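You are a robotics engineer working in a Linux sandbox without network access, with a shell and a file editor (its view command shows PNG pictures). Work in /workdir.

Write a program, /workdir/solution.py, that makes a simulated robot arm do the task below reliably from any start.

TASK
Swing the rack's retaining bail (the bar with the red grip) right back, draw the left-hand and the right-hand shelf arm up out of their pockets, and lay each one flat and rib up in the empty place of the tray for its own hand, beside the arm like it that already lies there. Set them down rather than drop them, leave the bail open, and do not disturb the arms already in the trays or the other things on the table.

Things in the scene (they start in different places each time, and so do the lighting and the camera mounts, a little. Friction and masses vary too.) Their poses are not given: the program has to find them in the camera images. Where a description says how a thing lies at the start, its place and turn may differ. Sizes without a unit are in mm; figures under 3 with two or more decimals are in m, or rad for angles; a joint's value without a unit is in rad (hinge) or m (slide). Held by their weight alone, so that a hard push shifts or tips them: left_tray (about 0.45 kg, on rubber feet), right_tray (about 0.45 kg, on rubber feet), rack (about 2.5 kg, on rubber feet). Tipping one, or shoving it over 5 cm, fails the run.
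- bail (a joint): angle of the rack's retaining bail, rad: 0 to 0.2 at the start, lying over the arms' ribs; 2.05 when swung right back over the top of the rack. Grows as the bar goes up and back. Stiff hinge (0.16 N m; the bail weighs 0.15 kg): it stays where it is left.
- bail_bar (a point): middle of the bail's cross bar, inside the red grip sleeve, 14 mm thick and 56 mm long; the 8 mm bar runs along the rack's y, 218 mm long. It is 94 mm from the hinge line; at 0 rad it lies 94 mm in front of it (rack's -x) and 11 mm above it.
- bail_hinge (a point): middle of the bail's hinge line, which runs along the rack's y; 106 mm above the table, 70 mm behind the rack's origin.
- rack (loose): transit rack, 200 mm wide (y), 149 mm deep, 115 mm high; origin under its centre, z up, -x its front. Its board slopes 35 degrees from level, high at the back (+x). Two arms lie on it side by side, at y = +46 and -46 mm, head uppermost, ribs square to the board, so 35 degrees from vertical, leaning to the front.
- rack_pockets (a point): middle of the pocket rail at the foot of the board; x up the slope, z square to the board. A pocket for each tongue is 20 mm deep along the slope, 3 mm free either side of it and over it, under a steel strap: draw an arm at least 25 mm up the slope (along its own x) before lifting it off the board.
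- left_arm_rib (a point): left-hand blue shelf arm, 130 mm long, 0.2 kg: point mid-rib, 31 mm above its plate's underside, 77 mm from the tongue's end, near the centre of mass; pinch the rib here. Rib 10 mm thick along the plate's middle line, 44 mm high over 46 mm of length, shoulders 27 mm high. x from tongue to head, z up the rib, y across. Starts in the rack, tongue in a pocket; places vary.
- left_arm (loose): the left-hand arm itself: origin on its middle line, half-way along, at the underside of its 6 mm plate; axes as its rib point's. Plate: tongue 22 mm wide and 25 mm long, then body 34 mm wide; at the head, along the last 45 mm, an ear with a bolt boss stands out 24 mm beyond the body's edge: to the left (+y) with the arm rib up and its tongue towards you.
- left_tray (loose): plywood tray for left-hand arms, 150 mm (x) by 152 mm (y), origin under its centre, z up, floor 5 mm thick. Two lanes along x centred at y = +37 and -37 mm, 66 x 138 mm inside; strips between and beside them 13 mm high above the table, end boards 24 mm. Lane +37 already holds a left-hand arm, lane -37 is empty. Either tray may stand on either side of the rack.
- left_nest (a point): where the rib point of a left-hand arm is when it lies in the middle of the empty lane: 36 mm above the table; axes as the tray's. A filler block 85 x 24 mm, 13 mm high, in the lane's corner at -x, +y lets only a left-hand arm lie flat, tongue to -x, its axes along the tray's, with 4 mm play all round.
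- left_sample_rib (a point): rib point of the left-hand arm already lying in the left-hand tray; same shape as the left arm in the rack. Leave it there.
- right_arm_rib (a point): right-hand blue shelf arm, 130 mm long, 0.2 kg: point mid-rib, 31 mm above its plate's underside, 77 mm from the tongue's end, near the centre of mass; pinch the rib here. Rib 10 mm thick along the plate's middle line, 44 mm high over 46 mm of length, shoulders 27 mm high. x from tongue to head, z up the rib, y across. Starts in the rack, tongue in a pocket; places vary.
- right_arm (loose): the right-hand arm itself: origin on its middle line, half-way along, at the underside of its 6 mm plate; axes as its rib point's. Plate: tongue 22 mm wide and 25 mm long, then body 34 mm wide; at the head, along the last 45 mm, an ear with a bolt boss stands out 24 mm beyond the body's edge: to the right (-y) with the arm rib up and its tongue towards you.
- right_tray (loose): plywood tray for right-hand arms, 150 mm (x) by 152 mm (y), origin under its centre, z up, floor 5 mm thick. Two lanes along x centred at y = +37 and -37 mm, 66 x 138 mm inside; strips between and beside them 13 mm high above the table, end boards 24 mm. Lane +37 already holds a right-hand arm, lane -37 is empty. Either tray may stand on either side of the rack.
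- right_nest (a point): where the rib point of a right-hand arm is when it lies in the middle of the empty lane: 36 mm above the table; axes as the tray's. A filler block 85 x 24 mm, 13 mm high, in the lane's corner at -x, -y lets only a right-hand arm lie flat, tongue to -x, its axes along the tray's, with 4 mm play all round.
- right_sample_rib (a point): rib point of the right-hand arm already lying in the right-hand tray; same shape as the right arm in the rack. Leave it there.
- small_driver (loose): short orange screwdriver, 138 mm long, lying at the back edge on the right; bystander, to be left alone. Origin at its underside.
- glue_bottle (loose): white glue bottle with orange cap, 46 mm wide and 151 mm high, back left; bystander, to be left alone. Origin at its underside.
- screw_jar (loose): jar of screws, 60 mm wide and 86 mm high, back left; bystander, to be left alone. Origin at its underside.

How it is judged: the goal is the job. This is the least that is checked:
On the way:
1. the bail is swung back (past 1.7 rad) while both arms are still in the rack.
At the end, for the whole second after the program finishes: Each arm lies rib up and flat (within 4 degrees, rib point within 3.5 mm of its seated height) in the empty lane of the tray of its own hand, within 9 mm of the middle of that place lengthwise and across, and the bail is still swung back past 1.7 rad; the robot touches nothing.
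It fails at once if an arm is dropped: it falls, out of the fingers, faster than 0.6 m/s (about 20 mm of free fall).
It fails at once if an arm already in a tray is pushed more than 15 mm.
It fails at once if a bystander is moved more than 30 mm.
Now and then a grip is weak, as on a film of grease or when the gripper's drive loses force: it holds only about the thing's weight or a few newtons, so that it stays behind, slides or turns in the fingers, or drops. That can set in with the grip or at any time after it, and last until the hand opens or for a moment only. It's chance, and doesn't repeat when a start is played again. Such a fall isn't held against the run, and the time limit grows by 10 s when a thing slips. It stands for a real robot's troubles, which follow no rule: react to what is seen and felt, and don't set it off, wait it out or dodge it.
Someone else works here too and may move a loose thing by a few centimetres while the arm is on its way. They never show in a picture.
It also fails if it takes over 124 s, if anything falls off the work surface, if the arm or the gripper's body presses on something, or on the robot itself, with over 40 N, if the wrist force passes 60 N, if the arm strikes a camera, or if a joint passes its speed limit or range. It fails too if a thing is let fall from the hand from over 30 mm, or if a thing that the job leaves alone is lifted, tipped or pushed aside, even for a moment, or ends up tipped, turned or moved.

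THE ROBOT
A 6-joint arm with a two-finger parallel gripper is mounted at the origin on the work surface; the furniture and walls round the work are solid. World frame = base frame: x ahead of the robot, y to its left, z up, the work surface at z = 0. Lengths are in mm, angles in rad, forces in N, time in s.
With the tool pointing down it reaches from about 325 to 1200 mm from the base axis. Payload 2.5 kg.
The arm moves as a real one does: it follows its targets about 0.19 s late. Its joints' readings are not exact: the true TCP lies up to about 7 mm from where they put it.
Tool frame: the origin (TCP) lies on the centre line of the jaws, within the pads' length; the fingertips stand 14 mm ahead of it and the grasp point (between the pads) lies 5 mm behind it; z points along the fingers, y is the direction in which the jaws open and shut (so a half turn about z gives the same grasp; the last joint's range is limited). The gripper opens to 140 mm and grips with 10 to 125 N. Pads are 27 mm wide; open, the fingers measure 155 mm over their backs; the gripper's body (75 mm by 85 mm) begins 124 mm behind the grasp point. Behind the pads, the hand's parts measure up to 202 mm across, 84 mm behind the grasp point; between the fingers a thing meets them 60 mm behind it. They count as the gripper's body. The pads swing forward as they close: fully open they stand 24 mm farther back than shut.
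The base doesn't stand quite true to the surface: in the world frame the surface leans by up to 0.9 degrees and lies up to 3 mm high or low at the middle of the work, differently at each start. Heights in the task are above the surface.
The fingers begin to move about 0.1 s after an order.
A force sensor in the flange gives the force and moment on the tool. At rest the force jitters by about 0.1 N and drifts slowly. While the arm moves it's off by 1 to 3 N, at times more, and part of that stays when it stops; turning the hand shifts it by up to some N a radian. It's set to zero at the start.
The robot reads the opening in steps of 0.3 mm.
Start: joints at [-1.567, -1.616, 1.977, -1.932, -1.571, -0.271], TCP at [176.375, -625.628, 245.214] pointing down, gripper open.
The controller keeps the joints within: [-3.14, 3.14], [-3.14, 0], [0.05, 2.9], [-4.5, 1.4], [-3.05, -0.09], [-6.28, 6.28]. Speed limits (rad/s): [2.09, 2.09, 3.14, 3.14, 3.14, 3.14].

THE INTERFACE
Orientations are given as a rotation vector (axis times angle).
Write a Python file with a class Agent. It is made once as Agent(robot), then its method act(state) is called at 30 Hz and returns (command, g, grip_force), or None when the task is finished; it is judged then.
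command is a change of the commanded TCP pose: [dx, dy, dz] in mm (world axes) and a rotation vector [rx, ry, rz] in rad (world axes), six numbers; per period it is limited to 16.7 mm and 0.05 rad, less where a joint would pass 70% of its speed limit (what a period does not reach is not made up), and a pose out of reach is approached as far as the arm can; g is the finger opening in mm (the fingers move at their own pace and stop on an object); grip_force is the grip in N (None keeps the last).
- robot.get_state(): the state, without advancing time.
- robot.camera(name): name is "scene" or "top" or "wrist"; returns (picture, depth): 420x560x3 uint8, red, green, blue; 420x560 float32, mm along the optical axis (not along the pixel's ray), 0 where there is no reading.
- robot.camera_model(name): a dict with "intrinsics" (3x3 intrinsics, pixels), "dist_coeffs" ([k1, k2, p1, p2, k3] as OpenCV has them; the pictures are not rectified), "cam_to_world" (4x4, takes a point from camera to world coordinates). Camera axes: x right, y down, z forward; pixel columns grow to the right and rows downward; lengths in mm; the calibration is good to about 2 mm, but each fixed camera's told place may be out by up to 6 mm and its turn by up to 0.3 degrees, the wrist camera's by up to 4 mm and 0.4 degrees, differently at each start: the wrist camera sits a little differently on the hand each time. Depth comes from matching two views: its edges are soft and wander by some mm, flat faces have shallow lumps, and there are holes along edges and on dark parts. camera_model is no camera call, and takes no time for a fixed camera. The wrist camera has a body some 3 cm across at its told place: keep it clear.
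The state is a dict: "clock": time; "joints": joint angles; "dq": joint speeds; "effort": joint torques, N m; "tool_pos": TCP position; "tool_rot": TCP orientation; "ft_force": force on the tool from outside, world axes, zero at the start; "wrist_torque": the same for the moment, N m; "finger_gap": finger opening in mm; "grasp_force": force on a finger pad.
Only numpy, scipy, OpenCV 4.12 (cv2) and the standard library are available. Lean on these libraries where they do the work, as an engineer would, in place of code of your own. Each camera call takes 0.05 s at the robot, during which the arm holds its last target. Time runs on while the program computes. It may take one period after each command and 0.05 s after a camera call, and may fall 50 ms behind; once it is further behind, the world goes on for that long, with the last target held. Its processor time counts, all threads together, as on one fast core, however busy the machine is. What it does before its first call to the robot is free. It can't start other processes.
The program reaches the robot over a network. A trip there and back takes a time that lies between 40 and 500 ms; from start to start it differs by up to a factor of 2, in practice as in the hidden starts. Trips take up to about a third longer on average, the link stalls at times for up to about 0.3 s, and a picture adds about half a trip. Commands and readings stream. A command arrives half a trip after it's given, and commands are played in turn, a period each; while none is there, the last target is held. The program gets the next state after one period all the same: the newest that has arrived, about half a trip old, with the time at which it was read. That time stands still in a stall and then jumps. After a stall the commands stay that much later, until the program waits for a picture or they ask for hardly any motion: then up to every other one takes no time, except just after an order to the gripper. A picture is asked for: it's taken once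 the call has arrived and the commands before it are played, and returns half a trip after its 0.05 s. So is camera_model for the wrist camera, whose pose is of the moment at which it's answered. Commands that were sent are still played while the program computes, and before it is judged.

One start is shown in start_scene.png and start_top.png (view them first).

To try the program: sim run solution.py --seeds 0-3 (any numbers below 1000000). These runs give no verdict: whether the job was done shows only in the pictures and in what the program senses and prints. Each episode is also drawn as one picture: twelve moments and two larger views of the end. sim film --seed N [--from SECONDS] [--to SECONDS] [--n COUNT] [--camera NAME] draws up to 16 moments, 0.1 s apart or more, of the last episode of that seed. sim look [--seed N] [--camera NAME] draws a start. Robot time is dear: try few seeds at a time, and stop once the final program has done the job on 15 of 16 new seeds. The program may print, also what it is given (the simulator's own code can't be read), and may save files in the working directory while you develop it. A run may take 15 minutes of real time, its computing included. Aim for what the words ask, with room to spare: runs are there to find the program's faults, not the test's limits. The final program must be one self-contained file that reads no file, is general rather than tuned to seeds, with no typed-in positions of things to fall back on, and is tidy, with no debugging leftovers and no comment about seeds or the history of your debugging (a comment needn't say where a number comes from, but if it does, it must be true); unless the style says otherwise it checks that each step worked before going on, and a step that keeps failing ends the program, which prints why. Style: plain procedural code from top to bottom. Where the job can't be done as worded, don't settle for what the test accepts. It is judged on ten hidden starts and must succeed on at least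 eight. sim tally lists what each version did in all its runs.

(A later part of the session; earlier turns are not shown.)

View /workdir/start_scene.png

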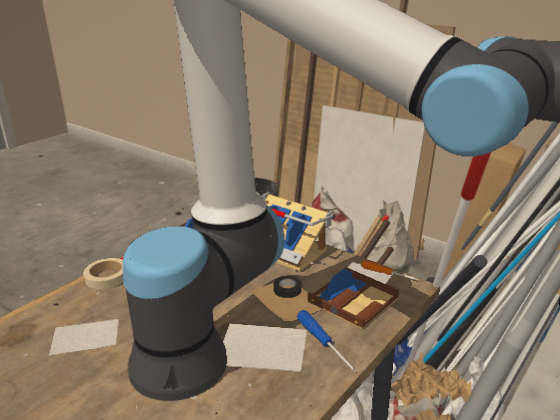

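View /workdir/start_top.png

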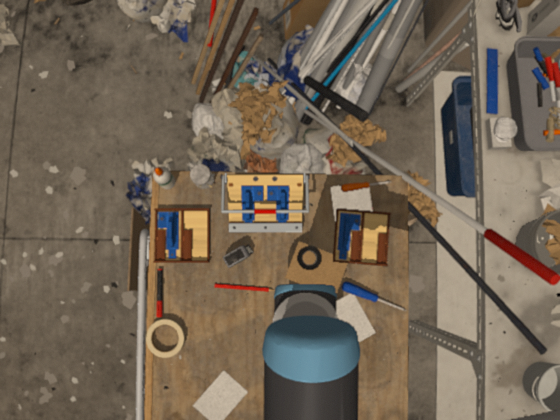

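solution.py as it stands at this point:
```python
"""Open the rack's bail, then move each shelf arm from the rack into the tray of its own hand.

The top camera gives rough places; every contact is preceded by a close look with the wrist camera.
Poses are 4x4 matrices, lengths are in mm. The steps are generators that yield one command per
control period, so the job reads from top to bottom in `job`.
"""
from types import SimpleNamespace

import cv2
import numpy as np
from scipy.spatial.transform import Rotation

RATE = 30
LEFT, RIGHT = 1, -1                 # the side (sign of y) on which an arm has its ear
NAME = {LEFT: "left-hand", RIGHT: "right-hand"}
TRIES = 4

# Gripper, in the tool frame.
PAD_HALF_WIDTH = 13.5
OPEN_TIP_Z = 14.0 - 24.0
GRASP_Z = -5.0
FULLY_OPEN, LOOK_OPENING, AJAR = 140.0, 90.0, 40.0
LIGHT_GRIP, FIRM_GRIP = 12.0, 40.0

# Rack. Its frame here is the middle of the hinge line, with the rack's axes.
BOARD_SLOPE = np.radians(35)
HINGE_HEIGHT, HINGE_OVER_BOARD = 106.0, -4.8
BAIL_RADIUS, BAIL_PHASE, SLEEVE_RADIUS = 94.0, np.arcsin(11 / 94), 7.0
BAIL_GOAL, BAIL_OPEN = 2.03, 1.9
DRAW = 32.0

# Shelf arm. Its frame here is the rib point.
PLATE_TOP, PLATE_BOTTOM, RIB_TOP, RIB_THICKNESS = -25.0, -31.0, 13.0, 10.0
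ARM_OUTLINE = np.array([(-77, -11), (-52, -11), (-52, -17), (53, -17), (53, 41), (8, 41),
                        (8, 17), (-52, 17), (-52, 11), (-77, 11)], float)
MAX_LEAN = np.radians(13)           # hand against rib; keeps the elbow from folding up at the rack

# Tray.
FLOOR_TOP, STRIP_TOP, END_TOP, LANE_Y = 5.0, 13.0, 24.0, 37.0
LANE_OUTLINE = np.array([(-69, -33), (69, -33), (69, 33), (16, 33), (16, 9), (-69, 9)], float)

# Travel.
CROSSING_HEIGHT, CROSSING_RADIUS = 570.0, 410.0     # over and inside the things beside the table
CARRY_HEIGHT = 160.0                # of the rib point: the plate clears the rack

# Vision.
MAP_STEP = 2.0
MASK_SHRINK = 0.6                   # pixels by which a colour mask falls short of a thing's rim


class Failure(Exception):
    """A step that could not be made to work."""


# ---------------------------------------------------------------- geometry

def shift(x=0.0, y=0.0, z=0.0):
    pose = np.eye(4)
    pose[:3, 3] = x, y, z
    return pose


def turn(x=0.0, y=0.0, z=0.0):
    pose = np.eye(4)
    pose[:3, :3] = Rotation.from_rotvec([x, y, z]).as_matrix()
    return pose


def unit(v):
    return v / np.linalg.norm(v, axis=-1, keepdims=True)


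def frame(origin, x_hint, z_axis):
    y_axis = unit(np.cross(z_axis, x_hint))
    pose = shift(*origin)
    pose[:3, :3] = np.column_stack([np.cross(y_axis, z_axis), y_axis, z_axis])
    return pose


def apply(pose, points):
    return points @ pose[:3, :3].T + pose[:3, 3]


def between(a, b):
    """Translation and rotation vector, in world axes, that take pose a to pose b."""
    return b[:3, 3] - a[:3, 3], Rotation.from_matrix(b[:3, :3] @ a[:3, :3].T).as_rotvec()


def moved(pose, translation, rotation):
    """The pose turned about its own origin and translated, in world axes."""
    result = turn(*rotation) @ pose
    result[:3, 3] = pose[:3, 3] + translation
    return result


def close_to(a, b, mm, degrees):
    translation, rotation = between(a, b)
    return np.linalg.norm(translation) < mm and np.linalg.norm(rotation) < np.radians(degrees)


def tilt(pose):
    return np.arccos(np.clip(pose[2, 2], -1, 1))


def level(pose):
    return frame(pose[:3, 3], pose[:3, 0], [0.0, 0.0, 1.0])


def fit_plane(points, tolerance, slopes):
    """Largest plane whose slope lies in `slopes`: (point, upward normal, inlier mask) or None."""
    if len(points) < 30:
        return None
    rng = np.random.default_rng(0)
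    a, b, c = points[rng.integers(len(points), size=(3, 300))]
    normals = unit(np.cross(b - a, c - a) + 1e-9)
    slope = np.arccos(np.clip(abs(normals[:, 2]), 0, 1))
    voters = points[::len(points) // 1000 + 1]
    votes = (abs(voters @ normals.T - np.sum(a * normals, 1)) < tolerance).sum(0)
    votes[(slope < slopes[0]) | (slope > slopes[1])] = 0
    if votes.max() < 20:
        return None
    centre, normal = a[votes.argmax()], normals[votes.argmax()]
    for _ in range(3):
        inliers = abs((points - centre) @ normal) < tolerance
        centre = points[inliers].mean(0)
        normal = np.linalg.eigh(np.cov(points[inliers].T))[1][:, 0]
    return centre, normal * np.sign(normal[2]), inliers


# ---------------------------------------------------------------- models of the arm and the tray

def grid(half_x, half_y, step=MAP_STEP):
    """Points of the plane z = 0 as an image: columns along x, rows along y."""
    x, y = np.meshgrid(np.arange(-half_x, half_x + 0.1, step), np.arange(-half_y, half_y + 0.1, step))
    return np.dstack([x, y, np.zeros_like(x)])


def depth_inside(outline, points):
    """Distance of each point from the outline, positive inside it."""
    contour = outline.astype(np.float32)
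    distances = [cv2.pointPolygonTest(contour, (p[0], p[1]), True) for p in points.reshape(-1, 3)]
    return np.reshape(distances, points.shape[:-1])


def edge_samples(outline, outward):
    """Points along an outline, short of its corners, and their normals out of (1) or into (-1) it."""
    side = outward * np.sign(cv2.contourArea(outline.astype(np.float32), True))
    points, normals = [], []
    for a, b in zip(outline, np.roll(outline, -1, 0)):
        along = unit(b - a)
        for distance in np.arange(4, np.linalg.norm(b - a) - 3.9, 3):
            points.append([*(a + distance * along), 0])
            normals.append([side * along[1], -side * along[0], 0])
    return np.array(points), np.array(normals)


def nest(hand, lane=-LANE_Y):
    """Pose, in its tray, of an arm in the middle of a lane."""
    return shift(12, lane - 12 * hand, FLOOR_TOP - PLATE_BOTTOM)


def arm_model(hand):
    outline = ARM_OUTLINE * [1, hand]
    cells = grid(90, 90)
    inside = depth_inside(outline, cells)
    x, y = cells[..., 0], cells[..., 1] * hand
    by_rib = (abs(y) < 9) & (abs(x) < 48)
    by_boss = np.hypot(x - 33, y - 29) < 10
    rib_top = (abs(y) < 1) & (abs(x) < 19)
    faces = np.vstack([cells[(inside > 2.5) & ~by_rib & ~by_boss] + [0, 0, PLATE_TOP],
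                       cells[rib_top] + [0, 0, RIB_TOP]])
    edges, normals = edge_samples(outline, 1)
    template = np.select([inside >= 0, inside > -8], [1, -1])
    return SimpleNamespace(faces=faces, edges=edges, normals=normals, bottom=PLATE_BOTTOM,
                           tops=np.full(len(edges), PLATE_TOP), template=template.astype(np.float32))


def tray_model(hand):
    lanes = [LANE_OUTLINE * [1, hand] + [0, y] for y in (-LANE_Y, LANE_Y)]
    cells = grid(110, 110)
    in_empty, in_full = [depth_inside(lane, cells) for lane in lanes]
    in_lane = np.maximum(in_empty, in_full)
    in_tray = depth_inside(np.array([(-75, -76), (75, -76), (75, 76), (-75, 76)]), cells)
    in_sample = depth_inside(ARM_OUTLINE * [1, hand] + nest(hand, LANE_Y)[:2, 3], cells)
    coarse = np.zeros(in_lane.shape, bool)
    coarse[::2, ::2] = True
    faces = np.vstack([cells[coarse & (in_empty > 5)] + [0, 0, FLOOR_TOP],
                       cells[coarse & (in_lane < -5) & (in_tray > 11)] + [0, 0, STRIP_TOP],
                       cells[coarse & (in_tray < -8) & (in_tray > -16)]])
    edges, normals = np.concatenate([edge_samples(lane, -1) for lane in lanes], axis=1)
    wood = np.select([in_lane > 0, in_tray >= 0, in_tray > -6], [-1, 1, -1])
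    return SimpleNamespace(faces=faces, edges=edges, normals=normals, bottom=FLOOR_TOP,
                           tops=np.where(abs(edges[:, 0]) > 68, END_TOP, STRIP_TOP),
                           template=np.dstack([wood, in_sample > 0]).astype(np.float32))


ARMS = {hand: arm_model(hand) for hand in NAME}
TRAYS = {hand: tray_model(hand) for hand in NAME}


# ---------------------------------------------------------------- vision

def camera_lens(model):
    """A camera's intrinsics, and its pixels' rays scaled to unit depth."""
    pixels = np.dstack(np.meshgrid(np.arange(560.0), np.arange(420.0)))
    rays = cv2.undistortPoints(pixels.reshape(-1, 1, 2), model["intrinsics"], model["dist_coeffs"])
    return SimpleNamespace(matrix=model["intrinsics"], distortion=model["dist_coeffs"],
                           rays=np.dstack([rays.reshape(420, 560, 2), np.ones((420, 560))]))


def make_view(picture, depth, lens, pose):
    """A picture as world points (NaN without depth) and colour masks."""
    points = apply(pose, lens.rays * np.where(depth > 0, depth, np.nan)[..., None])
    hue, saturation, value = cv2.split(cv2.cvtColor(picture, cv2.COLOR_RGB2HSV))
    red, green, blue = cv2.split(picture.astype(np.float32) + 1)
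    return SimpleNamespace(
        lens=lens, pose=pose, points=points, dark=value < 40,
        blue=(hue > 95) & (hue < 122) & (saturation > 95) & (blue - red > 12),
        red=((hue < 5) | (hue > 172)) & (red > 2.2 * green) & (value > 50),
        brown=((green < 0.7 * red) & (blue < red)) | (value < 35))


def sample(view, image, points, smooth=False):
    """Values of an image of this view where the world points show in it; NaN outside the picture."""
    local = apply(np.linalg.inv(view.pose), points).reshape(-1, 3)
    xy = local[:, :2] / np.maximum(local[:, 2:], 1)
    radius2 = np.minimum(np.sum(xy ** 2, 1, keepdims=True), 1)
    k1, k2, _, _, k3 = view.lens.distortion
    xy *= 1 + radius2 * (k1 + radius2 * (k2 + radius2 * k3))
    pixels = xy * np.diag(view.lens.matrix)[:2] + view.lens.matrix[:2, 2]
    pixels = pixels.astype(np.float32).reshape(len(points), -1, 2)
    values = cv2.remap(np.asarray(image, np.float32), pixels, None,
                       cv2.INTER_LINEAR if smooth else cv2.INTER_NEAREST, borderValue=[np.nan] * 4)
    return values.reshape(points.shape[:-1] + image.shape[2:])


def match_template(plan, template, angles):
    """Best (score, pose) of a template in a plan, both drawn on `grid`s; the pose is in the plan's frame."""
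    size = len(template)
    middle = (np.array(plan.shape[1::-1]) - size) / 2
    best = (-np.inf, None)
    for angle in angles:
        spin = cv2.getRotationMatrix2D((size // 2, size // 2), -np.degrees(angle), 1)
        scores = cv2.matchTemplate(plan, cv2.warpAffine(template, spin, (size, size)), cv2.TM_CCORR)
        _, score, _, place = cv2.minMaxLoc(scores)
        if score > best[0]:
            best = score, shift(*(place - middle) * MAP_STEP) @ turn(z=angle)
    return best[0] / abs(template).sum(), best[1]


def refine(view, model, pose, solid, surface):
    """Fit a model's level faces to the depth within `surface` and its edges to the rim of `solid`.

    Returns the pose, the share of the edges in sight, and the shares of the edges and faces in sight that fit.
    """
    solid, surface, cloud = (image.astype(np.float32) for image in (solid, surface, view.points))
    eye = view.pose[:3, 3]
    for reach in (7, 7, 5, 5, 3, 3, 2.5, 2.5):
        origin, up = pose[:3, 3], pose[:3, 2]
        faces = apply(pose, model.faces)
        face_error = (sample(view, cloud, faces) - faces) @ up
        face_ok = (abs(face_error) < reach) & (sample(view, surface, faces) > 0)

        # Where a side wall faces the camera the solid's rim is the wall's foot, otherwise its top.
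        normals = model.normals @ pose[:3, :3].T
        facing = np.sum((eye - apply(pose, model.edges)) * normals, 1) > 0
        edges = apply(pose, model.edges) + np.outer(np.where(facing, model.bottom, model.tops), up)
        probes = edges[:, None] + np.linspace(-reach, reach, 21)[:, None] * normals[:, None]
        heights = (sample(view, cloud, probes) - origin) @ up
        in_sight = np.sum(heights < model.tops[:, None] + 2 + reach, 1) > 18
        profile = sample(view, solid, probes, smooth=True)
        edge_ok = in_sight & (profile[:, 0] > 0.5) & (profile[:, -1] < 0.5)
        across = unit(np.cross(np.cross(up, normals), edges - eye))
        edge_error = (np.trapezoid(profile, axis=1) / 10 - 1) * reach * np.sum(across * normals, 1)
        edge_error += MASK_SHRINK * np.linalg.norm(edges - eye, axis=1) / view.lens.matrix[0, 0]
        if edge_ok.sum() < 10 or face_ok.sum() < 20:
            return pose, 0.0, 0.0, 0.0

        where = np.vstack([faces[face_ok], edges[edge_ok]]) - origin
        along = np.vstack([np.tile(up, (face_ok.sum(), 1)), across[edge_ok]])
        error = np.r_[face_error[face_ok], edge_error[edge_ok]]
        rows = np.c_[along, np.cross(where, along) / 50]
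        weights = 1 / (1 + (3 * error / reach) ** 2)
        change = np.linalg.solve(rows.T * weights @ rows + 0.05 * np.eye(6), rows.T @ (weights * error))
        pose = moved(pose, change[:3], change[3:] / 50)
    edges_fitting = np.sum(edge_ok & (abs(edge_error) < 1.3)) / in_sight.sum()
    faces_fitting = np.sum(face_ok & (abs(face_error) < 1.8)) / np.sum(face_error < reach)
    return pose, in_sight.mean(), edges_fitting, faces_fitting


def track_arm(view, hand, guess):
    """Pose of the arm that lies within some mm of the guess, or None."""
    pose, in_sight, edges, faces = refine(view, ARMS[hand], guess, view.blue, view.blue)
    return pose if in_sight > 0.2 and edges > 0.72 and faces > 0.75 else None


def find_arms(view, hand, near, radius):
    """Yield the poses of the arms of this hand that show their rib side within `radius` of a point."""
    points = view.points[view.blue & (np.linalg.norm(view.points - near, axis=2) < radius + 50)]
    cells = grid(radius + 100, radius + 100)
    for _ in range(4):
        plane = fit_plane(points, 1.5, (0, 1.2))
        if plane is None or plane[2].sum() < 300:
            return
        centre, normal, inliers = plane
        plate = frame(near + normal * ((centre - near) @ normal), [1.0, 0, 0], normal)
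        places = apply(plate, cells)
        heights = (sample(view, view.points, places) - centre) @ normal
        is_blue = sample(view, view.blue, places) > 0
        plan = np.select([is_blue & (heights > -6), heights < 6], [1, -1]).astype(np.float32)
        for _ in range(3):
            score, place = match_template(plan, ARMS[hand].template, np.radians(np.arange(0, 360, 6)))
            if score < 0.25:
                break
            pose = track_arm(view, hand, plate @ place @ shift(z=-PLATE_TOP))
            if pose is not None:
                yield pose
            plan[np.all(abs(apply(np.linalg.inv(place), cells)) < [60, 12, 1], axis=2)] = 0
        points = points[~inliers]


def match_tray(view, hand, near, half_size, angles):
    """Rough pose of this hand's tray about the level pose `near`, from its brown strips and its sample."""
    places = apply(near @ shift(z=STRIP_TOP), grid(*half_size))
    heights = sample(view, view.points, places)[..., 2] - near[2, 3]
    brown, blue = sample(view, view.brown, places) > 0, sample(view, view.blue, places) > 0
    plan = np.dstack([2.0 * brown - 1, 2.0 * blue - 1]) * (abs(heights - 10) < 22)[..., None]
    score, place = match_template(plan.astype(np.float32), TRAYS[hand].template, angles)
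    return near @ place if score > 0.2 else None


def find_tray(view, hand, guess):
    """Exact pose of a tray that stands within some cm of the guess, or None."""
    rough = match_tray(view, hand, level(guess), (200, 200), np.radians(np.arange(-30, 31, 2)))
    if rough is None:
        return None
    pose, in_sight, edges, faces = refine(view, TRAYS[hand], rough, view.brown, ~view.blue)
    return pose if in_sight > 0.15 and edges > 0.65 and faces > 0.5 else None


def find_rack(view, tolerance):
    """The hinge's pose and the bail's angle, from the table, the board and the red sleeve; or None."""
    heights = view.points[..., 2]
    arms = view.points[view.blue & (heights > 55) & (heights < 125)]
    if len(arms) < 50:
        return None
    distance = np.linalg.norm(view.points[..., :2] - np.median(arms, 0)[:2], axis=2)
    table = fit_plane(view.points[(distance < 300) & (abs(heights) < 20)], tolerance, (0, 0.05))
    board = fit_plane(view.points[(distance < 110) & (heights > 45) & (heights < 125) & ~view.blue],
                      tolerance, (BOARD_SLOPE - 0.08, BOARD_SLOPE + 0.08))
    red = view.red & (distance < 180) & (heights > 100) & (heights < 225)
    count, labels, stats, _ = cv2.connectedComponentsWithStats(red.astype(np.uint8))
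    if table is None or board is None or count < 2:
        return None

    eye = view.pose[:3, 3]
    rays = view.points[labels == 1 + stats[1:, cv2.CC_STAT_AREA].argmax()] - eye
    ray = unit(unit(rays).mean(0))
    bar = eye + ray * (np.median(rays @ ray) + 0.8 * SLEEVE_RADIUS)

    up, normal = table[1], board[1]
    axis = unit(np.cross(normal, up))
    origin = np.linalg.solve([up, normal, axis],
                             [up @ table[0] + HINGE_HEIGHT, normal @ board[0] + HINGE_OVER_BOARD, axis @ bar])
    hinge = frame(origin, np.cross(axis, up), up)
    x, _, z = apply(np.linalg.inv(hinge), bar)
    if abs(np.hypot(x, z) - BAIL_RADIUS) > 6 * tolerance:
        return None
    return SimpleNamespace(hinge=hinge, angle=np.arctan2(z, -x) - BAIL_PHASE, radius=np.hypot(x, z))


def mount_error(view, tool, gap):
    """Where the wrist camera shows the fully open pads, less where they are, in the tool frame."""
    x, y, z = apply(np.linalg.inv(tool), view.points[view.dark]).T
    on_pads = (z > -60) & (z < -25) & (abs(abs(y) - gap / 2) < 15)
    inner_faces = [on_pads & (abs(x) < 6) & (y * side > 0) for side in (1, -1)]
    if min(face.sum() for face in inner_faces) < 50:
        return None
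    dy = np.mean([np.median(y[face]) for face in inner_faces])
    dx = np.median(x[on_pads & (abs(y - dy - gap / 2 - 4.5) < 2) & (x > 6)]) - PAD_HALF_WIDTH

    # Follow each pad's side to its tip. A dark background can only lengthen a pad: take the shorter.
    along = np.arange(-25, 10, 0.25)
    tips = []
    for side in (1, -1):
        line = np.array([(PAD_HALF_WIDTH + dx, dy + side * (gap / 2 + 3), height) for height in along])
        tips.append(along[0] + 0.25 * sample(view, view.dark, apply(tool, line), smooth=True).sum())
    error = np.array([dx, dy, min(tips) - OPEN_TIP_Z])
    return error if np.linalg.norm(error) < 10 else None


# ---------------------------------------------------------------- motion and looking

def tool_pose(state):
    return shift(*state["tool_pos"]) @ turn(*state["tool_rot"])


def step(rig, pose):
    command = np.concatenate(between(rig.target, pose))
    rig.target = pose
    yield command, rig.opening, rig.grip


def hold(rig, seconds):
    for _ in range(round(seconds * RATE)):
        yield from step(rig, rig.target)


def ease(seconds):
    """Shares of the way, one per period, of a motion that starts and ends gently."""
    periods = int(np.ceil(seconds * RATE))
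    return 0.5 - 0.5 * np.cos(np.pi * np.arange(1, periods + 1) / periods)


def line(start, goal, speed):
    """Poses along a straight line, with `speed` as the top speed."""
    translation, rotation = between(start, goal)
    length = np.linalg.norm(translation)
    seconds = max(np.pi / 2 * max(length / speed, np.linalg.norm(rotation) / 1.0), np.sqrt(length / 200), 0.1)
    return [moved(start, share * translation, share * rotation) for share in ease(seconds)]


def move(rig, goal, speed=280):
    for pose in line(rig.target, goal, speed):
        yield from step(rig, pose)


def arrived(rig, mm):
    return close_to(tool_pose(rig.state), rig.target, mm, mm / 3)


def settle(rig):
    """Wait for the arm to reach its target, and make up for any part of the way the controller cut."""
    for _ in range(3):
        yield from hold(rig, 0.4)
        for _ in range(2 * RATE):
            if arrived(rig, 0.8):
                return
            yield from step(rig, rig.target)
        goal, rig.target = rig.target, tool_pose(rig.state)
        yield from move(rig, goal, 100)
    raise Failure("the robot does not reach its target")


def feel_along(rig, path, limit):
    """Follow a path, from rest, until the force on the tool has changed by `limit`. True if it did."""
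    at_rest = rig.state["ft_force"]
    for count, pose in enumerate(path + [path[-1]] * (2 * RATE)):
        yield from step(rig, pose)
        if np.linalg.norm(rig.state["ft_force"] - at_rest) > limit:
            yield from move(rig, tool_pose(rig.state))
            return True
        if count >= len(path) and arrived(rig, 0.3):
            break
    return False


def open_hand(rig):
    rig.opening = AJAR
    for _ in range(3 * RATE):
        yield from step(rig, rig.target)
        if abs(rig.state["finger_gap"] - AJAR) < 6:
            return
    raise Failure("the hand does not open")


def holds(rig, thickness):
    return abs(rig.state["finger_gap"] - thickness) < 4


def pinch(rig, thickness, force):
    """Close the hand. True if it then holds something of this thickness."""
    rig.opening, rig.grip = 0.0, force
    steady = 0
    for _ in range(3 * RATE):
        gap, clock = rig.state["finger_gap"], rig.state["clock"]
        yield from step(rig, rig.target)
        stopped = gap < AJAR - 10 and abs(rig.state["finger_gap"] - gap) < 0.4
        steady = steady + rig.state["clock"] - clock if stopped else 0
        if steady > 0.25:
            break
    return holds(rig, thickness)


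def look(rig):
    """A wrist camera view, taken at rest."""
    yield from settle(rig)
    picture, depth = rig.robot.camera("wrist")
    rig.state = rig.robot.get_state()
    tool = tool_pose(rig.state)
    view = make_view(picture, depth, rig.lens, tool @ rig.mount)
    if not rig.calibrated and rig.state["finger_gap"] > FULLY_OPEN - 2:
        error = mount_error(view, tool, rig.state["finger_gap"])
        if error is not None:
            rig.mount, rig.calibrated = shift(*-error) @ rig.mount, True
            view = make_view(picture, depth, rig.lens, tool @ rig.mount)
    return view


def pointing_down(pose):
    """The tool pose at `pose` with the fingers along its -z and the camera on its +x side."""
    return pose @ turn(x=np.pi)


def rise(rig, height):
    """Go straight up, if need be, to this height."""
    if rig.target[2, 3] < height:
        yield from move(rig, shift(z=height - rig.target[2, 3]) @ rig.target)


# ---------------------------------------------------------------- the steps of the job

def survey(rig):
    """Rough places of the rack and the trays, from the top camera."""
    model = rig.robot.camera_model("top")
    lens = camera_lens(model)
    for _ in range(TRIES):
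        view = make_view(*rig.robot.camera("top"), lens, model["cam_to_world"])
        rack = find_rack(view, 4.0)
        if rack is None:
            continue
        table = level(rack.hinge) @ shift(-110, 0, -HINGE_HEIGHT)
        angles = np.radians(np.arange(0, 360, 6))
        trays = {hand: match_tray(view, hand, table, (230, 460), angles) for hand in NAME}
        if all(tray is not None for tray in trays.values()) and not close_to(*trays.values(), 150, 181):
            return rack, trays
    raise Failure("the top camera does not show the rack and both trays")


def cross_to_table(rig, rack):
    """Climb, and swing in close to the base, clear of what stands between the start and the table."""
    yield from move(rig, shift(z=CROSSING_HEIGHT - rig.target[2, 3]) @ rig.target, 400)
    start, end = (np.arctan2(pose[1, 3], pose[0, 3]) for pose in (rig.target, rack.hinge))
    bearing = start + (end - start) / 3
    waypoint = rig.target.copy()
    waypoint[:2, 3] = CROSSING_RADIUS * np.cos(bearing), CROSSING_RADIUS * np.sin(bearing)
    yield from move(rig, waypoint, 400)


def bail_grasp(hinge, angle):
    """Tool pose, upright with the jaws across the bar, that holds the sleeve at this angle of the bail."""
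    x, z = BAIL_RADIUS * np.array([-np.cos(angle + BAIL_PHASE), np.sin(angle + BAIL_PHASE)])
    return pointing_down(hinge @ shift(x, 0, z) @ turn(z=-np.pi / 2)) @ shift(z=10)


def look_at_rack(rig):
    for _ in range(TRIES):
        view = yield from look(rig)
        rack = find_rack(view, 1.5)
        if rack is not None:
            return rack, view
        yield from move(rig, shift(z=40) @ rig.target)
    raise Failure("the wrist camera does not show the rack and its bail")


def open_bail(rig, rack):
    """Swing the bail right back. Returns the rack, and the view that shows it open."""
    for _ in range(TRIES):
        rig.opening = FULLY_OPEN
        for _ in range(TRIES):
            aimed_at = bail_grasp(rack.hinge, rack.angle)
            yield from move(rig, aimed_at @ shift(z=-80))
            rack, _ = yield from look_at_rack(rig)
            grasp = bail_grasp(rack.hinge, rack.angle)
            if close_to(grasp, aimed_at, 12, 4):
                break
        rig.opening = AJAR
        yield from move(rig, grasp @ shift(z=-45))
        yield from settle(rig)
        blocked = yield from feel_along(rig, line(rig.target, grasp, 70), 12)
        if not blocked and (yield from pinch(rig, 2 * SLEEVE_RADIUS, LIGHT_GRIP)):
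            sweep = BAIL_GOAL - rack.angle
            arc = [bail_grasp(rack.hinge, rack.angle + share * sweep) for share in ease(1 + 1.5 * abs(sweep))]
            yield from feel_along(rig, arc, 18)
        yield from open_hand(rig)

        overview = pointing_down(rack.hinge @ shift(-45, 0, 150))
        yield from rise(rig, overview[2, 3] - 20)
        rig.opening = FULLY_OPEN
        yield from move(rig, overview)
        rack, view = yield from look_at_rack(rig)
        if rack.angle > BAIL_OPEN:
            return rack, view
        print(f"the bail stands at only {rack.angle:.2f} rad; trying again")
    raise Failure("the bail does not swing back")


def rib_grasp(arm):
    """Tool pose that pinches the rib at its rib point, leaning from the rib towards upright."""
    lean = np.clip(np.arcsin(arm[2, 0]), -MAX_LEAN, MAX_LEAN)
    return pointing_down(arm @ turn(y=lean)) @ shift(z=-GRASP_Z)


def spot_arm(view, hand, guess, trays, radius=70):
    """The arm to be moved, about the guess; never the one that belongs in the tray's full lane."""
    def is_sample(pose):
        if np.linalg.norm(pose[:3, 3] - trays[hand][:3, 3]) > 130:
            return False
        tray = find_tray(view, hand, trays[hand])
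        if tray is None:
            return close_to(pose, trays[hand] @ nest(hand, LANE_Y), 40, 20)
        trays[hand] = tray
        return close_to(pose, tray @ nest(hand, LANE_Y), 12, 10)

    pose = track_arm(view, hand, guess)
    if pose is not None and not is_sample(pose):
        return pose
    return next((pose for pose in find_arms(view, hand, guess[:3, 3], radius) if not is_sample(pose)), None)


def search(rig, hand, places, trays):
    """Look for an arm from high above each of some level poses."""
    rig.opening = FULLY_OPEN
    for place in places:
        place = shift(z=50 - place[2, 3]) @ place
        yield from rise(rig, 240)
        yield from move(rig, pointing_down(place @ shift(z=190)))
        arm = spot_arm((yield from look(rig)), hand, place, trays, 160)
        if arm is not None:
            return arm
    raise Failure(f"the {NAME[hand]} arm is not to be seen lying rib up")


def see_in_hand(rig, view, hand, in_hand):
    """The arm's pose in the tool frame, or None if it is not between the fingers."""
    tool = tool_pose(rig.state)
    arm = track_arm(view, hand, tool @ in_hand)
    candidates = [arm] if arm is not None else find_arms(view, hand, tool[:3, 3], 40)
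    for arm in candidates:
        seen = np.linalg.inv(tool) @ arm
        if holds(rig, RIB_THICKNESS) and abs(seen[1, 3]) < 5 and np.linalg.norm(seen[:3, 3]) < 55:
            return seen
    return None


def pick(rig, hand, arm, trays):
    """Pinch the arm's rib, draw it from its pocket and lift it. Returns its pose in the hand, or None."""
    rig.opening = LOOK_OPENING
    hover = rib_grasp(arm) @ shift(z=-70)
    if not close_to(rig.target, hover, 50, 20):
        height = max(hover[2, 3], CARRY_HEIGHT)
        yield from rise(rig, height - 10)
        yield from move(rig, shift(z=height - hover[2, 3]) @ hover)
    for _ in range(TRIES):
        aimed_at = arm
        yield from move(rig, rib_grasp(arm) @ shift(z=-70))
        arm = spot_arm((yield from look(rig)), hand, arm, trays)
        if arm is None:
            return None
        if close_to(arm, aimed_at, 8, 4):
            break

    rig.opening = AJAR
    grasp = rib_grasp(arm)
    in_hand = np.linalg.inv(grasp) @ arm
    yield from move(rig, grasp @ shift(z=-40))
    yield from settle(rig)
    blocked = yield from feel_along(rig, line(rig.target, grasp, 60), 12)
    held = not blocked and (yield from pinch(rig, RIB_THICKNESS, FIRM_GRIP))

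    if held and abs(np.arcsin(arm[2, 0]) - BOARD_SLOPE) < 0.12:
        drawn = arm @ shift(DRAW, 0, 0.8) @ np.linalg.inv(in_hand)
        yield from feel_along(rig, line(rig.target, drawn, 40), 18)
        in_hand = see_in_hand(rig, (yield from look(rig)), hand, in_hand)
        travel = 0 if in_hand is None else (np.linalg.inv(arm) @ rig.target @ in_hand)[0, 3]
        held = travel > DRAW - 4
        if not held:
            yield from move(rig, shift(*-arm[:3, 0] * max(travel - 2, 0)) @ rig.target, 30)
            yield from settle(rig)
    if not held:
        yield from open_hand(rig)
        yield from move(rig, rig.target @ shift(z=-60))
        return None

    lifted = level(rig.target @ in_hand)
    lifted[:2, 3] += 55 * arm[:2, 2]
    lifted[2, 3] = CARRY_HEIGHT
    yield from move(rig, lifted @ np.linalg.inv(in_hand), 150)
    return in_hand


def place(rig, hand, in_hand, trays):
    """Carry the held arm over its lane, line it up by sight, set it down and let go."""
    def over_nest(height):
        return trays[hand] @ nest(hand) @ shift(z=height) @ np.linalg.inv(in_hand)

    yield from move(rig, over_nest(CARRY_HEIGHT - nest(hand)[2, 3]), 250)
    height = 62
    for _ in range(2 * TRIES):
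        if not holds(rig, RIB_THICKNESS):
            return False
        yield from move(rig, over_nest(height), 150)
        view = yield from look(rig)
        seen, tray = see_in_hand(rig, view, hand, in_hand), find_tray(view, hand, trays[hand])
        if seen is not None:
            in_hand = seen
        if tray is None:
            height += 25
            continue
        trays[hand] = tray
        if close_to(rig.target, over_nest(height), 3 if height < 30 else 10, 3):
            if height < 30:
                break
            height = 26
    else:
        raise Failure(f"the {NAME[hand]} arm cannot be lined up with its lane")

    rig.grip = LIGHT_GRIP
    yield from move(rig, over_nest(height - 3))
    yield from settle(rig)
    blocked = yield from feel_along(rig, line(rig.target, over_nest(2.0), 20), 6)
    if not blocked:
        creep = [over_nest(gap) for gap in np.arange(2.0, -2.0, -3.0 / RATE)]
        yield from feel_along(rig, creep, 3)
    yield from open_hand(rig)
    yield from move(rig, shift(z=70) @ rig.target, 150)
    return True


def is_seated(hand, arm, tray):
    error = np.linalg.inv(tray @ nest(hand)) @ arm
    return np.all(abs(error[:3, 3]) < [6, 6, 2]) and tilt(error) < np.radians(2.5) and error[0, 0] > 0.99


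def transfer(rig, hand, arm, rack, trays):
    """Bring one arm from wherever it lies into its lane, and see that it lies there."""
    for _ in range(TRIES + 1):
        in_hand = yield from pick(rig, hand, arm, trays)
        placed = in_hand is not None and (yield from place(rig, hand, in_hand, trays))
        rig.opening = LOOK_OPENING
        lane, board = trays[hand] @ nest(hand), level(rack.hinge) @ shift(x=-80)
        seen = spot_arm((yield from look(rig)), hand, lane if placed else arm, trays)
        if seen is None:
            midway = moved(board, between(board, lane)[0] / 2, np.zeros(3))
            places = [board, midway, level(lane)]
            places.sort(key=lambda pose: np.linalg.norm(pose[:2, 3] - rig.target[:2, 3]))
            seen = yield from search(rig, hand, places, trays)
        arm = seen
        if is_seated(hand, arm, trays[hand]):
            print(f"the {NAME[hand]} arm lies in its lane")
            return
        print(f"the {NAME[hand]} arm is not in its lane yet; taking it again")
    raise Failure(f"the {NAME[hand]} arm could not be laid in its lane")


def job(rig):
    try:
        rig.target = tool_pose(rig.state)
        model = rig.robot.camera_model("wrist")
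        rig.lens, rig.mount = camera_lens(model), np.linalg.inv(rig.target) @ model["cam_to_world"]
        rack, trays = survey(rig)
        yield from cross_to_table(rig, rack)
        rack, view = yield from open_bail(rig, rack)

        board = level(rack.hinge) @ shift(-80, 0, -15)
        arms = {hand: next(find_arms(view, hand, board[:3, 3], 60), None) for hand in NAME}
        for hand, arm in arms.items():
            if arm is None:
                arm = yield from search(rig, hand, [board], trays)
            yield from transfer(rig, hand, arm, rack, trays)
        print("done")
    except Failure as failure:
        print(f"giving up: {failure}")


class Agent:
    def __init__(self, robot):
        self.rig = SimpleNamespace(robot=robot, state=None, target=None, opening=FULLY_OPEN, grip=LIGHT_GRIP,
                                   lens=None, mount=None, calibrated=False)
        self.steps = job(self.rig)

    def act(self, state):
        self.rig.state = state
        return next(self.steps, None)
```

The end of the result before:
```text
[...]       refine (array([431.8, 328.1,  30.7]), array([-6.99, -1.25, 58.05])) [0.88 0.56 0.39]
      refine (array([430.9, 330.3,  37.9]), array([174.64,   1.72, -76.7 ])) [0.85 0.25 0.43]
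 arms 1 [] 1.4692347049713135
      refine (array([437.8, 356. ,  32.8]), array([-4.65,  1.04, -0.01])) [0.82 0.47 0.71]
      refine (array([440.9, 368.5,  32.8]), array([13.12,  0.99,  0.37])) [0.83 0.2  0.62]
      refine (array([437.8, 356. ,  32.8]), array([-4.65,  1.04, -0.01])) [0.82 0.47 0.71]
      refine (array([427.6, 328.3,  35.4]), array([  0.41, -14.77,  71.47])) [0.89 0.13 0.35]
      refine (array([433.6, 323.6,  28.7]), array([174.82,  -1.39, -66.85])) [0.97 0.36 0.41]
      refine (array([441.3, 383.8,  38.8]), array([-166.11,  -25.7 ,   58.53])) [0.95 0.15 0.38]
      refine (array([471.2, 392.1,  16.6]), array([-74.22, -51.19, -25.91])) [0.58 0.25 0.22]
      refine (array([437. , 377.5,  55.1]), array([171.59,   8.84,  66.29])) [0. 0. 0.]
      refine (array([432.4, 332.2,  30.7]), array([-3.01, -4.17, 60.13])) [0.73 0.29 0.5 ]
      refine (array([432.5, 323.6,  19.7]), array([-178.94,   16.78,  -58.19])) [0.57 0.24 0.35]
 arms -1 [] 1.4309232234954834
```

```bash
cd /workdir; python3 - <<'E'
s=open('solution.py').read()
s=s.replace("""        edge_error = (np.trapezoid(profile, axis=1) / 10 - 1) * reach * np.sum(across * normals, 1)
        edge_error += MASK_SHRINK * np.linalg.norm(edges - eye, axis=1) / view.lens.matrix[0, 0]
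""","""        pixel = np.linalg.norm(edges - eye, axis=1) / view.lens.matrix[0, 0]
        overhang = (np.trapezoid(profile, axis=1) / 10 - 1) * reach + MASK_SHRINK * pixel
        edge_error = overhang * np.sum(across * normals, 1)
""")
s=s.replace("""            plan[np.all(abs(apply(np.linalg.inv(place), cells)) < [60, 12, 1], axis=2)] = 0
""","""            plan[np.all(abs(apply(np.linalg.inv(place), cells) + [12, 0, 0]) < [70, 22, 1], axis=2)] = 0
""")
s=s.replace("if score < 0.25:","if score < 0.3:")
open('solution.py','w').write(s)
E
OMP_NUM_THREADS=1 python3 dev/t1.py | grep -v match | awk '!/refine/ || $(NF-1)>0.5' | cut -c1-170
```

```text
import 0.40967822074890137
top 0.058554887771606445
 rack ((array([541.4,  89.8, 106.8]), array([-2.53,  0.71,  0.07])), np.float64(0.039120294253841545), np.float64(91.6171143406475)) 0.027941465377807617
 tray 1 (array([414. , 333.7,   0.8]), array([-2.53,  0.  ,  0.  ])) 0.549386739730835
 tray -1 (array([ 404.9, -190.4,    0.8]), array([-2.53,  0.  ,  0.  ])) 0.5065248012542725
tr130 0.039608001708984375
 mount [ 2.36 -0.59 -1.14]
      refine (array([ 426.4, -145. ,   35.1]), array([-0.75,  0.79,  0.44])) [0.94 0.6  0.68]
      refine (array([ 461.1, -185. ,   12.2]), array([ 85.95, -70.24,   3.64])) [0.55 0.6  0.27]
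      refine (array([ 426.4, -145. ,   35.1]), array([-0.75,  0.79,  0.45])) [0.94 0.6  0.68]
 arms 1 [] 0.8256478309631348
      refine (array([ 410.9, -192.3,   -1. ]), array([-0.93,  0.79,  0.36])) [0.97 0.82 0.98]
 tray -1 (array([ 410.9, -192.3,   -1. ]), array([-0.93,  0.79,  0.36])) (array([ 424.2, -143.7,   35.1]), array([-0.93,  0.79,  0.36])) 0.1361548900604248
      refine (array([ 426.1, -145.2,   35.2]), array([-0.84,  0.76,  0.8 ])) [0.91 1.   0.94]
      refine (array([ 426.2, -145.2,   35.2]), array([-0.84,  0.76,  0.8 ])) [0.9  1.   0.94]
 arms -1 [(array([ 426.1, -145.2,   35.2]), array([-0.84,  0.76,  0.8 ])), (array([ 426.2, -145.2,   35.2]), array([-0.84,  0.76,  0.8 ]))] 0.7842717170715332
tr80 0.03888273239135742
      refine (array([ 432.7, -156.6,   35. ]), array([-25.89,   1.  ,   0.36])) [0.52 0.17 0.6 ]
 arms 1 [] 0.7330343723297119
      refine (array([ 411.3, -192.5,   -0.8]), array([-0.67,  0.77,  0.42])) [0.54 0.93 0.97]
 tray -1 (array([ 411.3, -192.5,   -0.8]), array([-0.67,  0.77,  0.42])) (array([ 424.4, -143.9,   35.4]), array([-0.67,  0.77,  0.42])) 0.15629339218139648
      refine (array([ 426.9, -144.3,   35. ]), array([-0.98,  0.69,  0.1 ])) [0.39 1.   0.97]
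 arms -1 [(array([ 426.9, -144.3,   35. ]), array([-0.98,  0.69,  0.1 ]))] 1.0107598304748535
tr230 0.036865949630737305
      refine (array([ 427.1, -143.9,   35. ]), array([-0.32,  1.03, -0.41])) [0.86 0.6  0.65]
      refine (array([ 427.1, -143.9,   35. ]), array([-0.32,  1.04, -0.53])) [0.86 0.6  0.65]
      refine (array([ 422.9, -177.9,   30.8]), array([-7.54, -2.1 , 56.55])) [0.57 0.53 0.24]
 arms 1 [] 0.9804866313934326
      refine (array([ 410.9, -192. ,   -0.8]), array([-0.77,  0.9 ,  0.37])) [0.83 0.82 0.95]
 tray -1 (array([ 410.9, -192. ,   -0.8]), array([-0.77,  0.9 ,  0.37])) (array([ 424.1, -143.4,   35.3]), array([-0.77,  0.9 ,  0.37])) 0.19316744804382324
      refine (array([ 426.4, -144.6,   35.2]), array([-0.81,  1.01,  0.23])) [0.87 1.   0.94]
      refine (array([ 426.4, -144.6,   35.2]), array([-0.81,  1.01,  0.24])) [0.87 1.   0.94]
      refine (array([ 424.3, -167.8,   37.5]), array([-2.61, -3.73, 46.23])) [0.71 0.57 0.43]
 arms -1 [(array([ 426.4, -144.6,   35.2]), array([-0.81,  1.01,  0.23])), (array([ 426.4, -144.6,   35.2]), array([-0.81,  1.01,  0.24]))] 0.9932634830474854
rack230 0.03131508827209473
 mount [ 2.28 -0.43 -0.87]
 rack ((array([544.7,  88.3, 102.1]), array([-3.03,  0.97, -0.09])), np.float64(0.19612322184476905), np.float64(93.7714590471313)) 0.058882951736450195
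      refine (array([459.6,  47.1,  89.5]), array([ -3.18, -34.04,  -0.17])) [0.75 0.95 0.96]
      refine (array([459.6,  47.1,  89.5]), array([ -3.18, -34.04,  -0.18])) [0.75 0.95 0.96]
 arms 1 [(array([459.6,  47.1,  89.5]), array([ -3.18, -34.04,  -0.17])), (array([459.6,  47.1,  89.5]), array([ -3.18, -34.04,  -0.18]))] 1.0876133441925049
      refine (array([465. , 138.9,  89.4]), array([ -3.25, -34.19,  -0.48])) [0.74 0.95 0.95]
      refine (array([465. , 138.9,  89.4]), array([ -3.25, -34.18,  -0.47])) [0.74 0.95 0.95]
 arms -1 [(array([465. , 138.9,  89.4]), array([ -3.25, -34.19,  -0.48])), (array([465. , 138.9,  89.4]), array([ -3.25, -34.18,  -0.47]))] 0.7841048240661621
rackt 0.03413844108581543
 mount [ 2.43 -0.59 -1.41]
 rack ((array([545.7,  88.6, 102.5]), array([-3.09,  0.95, -0.03])), np.float64(0.19759916085388152), np.float64(93.96741290940989)) 0.06619715690612793
      refine (array([460.9,  47.3,  90.4]), array([ -3.27, -33.85,  -0.38])) [0.73 0.99 0.95]
      refine (array([460.9,  47.3,  90.4]), array([ -3.27, -33.85,  -0.38])) [0.73 0.99 0.95]
 arms 1 [(array([460.9,  47.3,  90.4]), array([ -3.27, -33.85,  -0.38])), (array([460.9,  47.3,  90.4]), array([ -3.27, -33.85,  -0.38]))] 0.9759922027587891
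      refine (array([466. , 138.6,  90.2]), array([ -3.08, -33.99,   0.13])) [0.73 1.   0.95]
      refine (array([466. , 138.6,  90.2]), array([ -3.08, -33.99,   0.12])) [0.73 1.   0.95]
 arms -1 [(array([466. , 138.6,  90.2]), array([ -3.08, -33.99,   0.13])), (array([466. , 138.6,  90.2]), array([ -3.08, -33.99,   0.12]))] 0.9627492427825928
rackt2 0.031152009963989258
 rack ((array([546. ,  92.9, 102.7]), array([-3.21,  0.94, -0.01])), np.float64(0.19639506479138724), np.float64(93.85789041407813)) 0.043478965759277344
      refine (array([460.7,  47.4,  90.4]), array([ -3.6 , -34.22,  -0.4 ])) [0.56 1.   0.98]
      refine (array([460.7,  47.4,  90.4]), array([ -3.6 , -34.22,  -0.4 ])) [0.56 1.   0.98]
 arms 1 [(array([460.7,  47.4,  90.4]), array([ -3.6 , -34.22,  -0.4 ])), (array([460.7,  47.4,  90.4]), array([ -3.6 , -34.22,  -0.4 ]))] 0.7490973472595215
      refine (array([466.2, 138.7,  90.6]), array([ -3.64, -34.18,   0.8 ])) [0.6  0.98 0.96]
      refine (array([492.6,  81.5, 110.5]), array([-93.36,   0.15,  34.22])) [0.79 0.52 0.79]
      refine (array([466.2, 138.7,  90.6]), array([ -3.64, -34.18,   0.8 ])) [0.6  0.98 0.96]
      refine (array([492.6,  81.5, 110.5]), array([-93.36,   0.16,  34.18])) [0.79 0.52 0.78]
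 arms -1 [(array([466.2, 138.7,  90.6]), array([ -3.64, -34.18,   0.8 ])), (array([466.2, 138.7,  90.6]), array([ -3.64, -34.18,   0.8 ]))] 0.7315976619720459
tl130 0.03043532371520996
 mount [ 2.14 -0.53  1.28]
      refine (array([419.9, 330.2,  -3. ]), array([-5.76,  1.03, -0.46])) [0.97 0.83 0.96]
 tray 1 (array([419.9, 330.2,  -3. ]), array([-5.76,  1.03, -0.46])) (array([435. , 354.1,  32.6]), array([-5.76,  1.03, -0.46])) 0.13412737846374512
      refine (array([436.4, 356. ,  32.9]), array([-5.34,  0.88, -0.28])) [0.96 1.   0.95]
      refine (array([432.8, 328. ,  30.9]), array([-6.71, -1.62, 56.35])) [0.87 0.62 0.38]
 arms 1 [(array([436.4, 356. ,  32.9]), array([-5.34,  0.88, -0.28]))] 0.8682911396026611
      refine (array([436.4, 355.6,  32.9]), array([-5.32,  0.92,  0.31])) [0.91 0.63 0.69]
 arms -1 [] 0.9893608093261719
```

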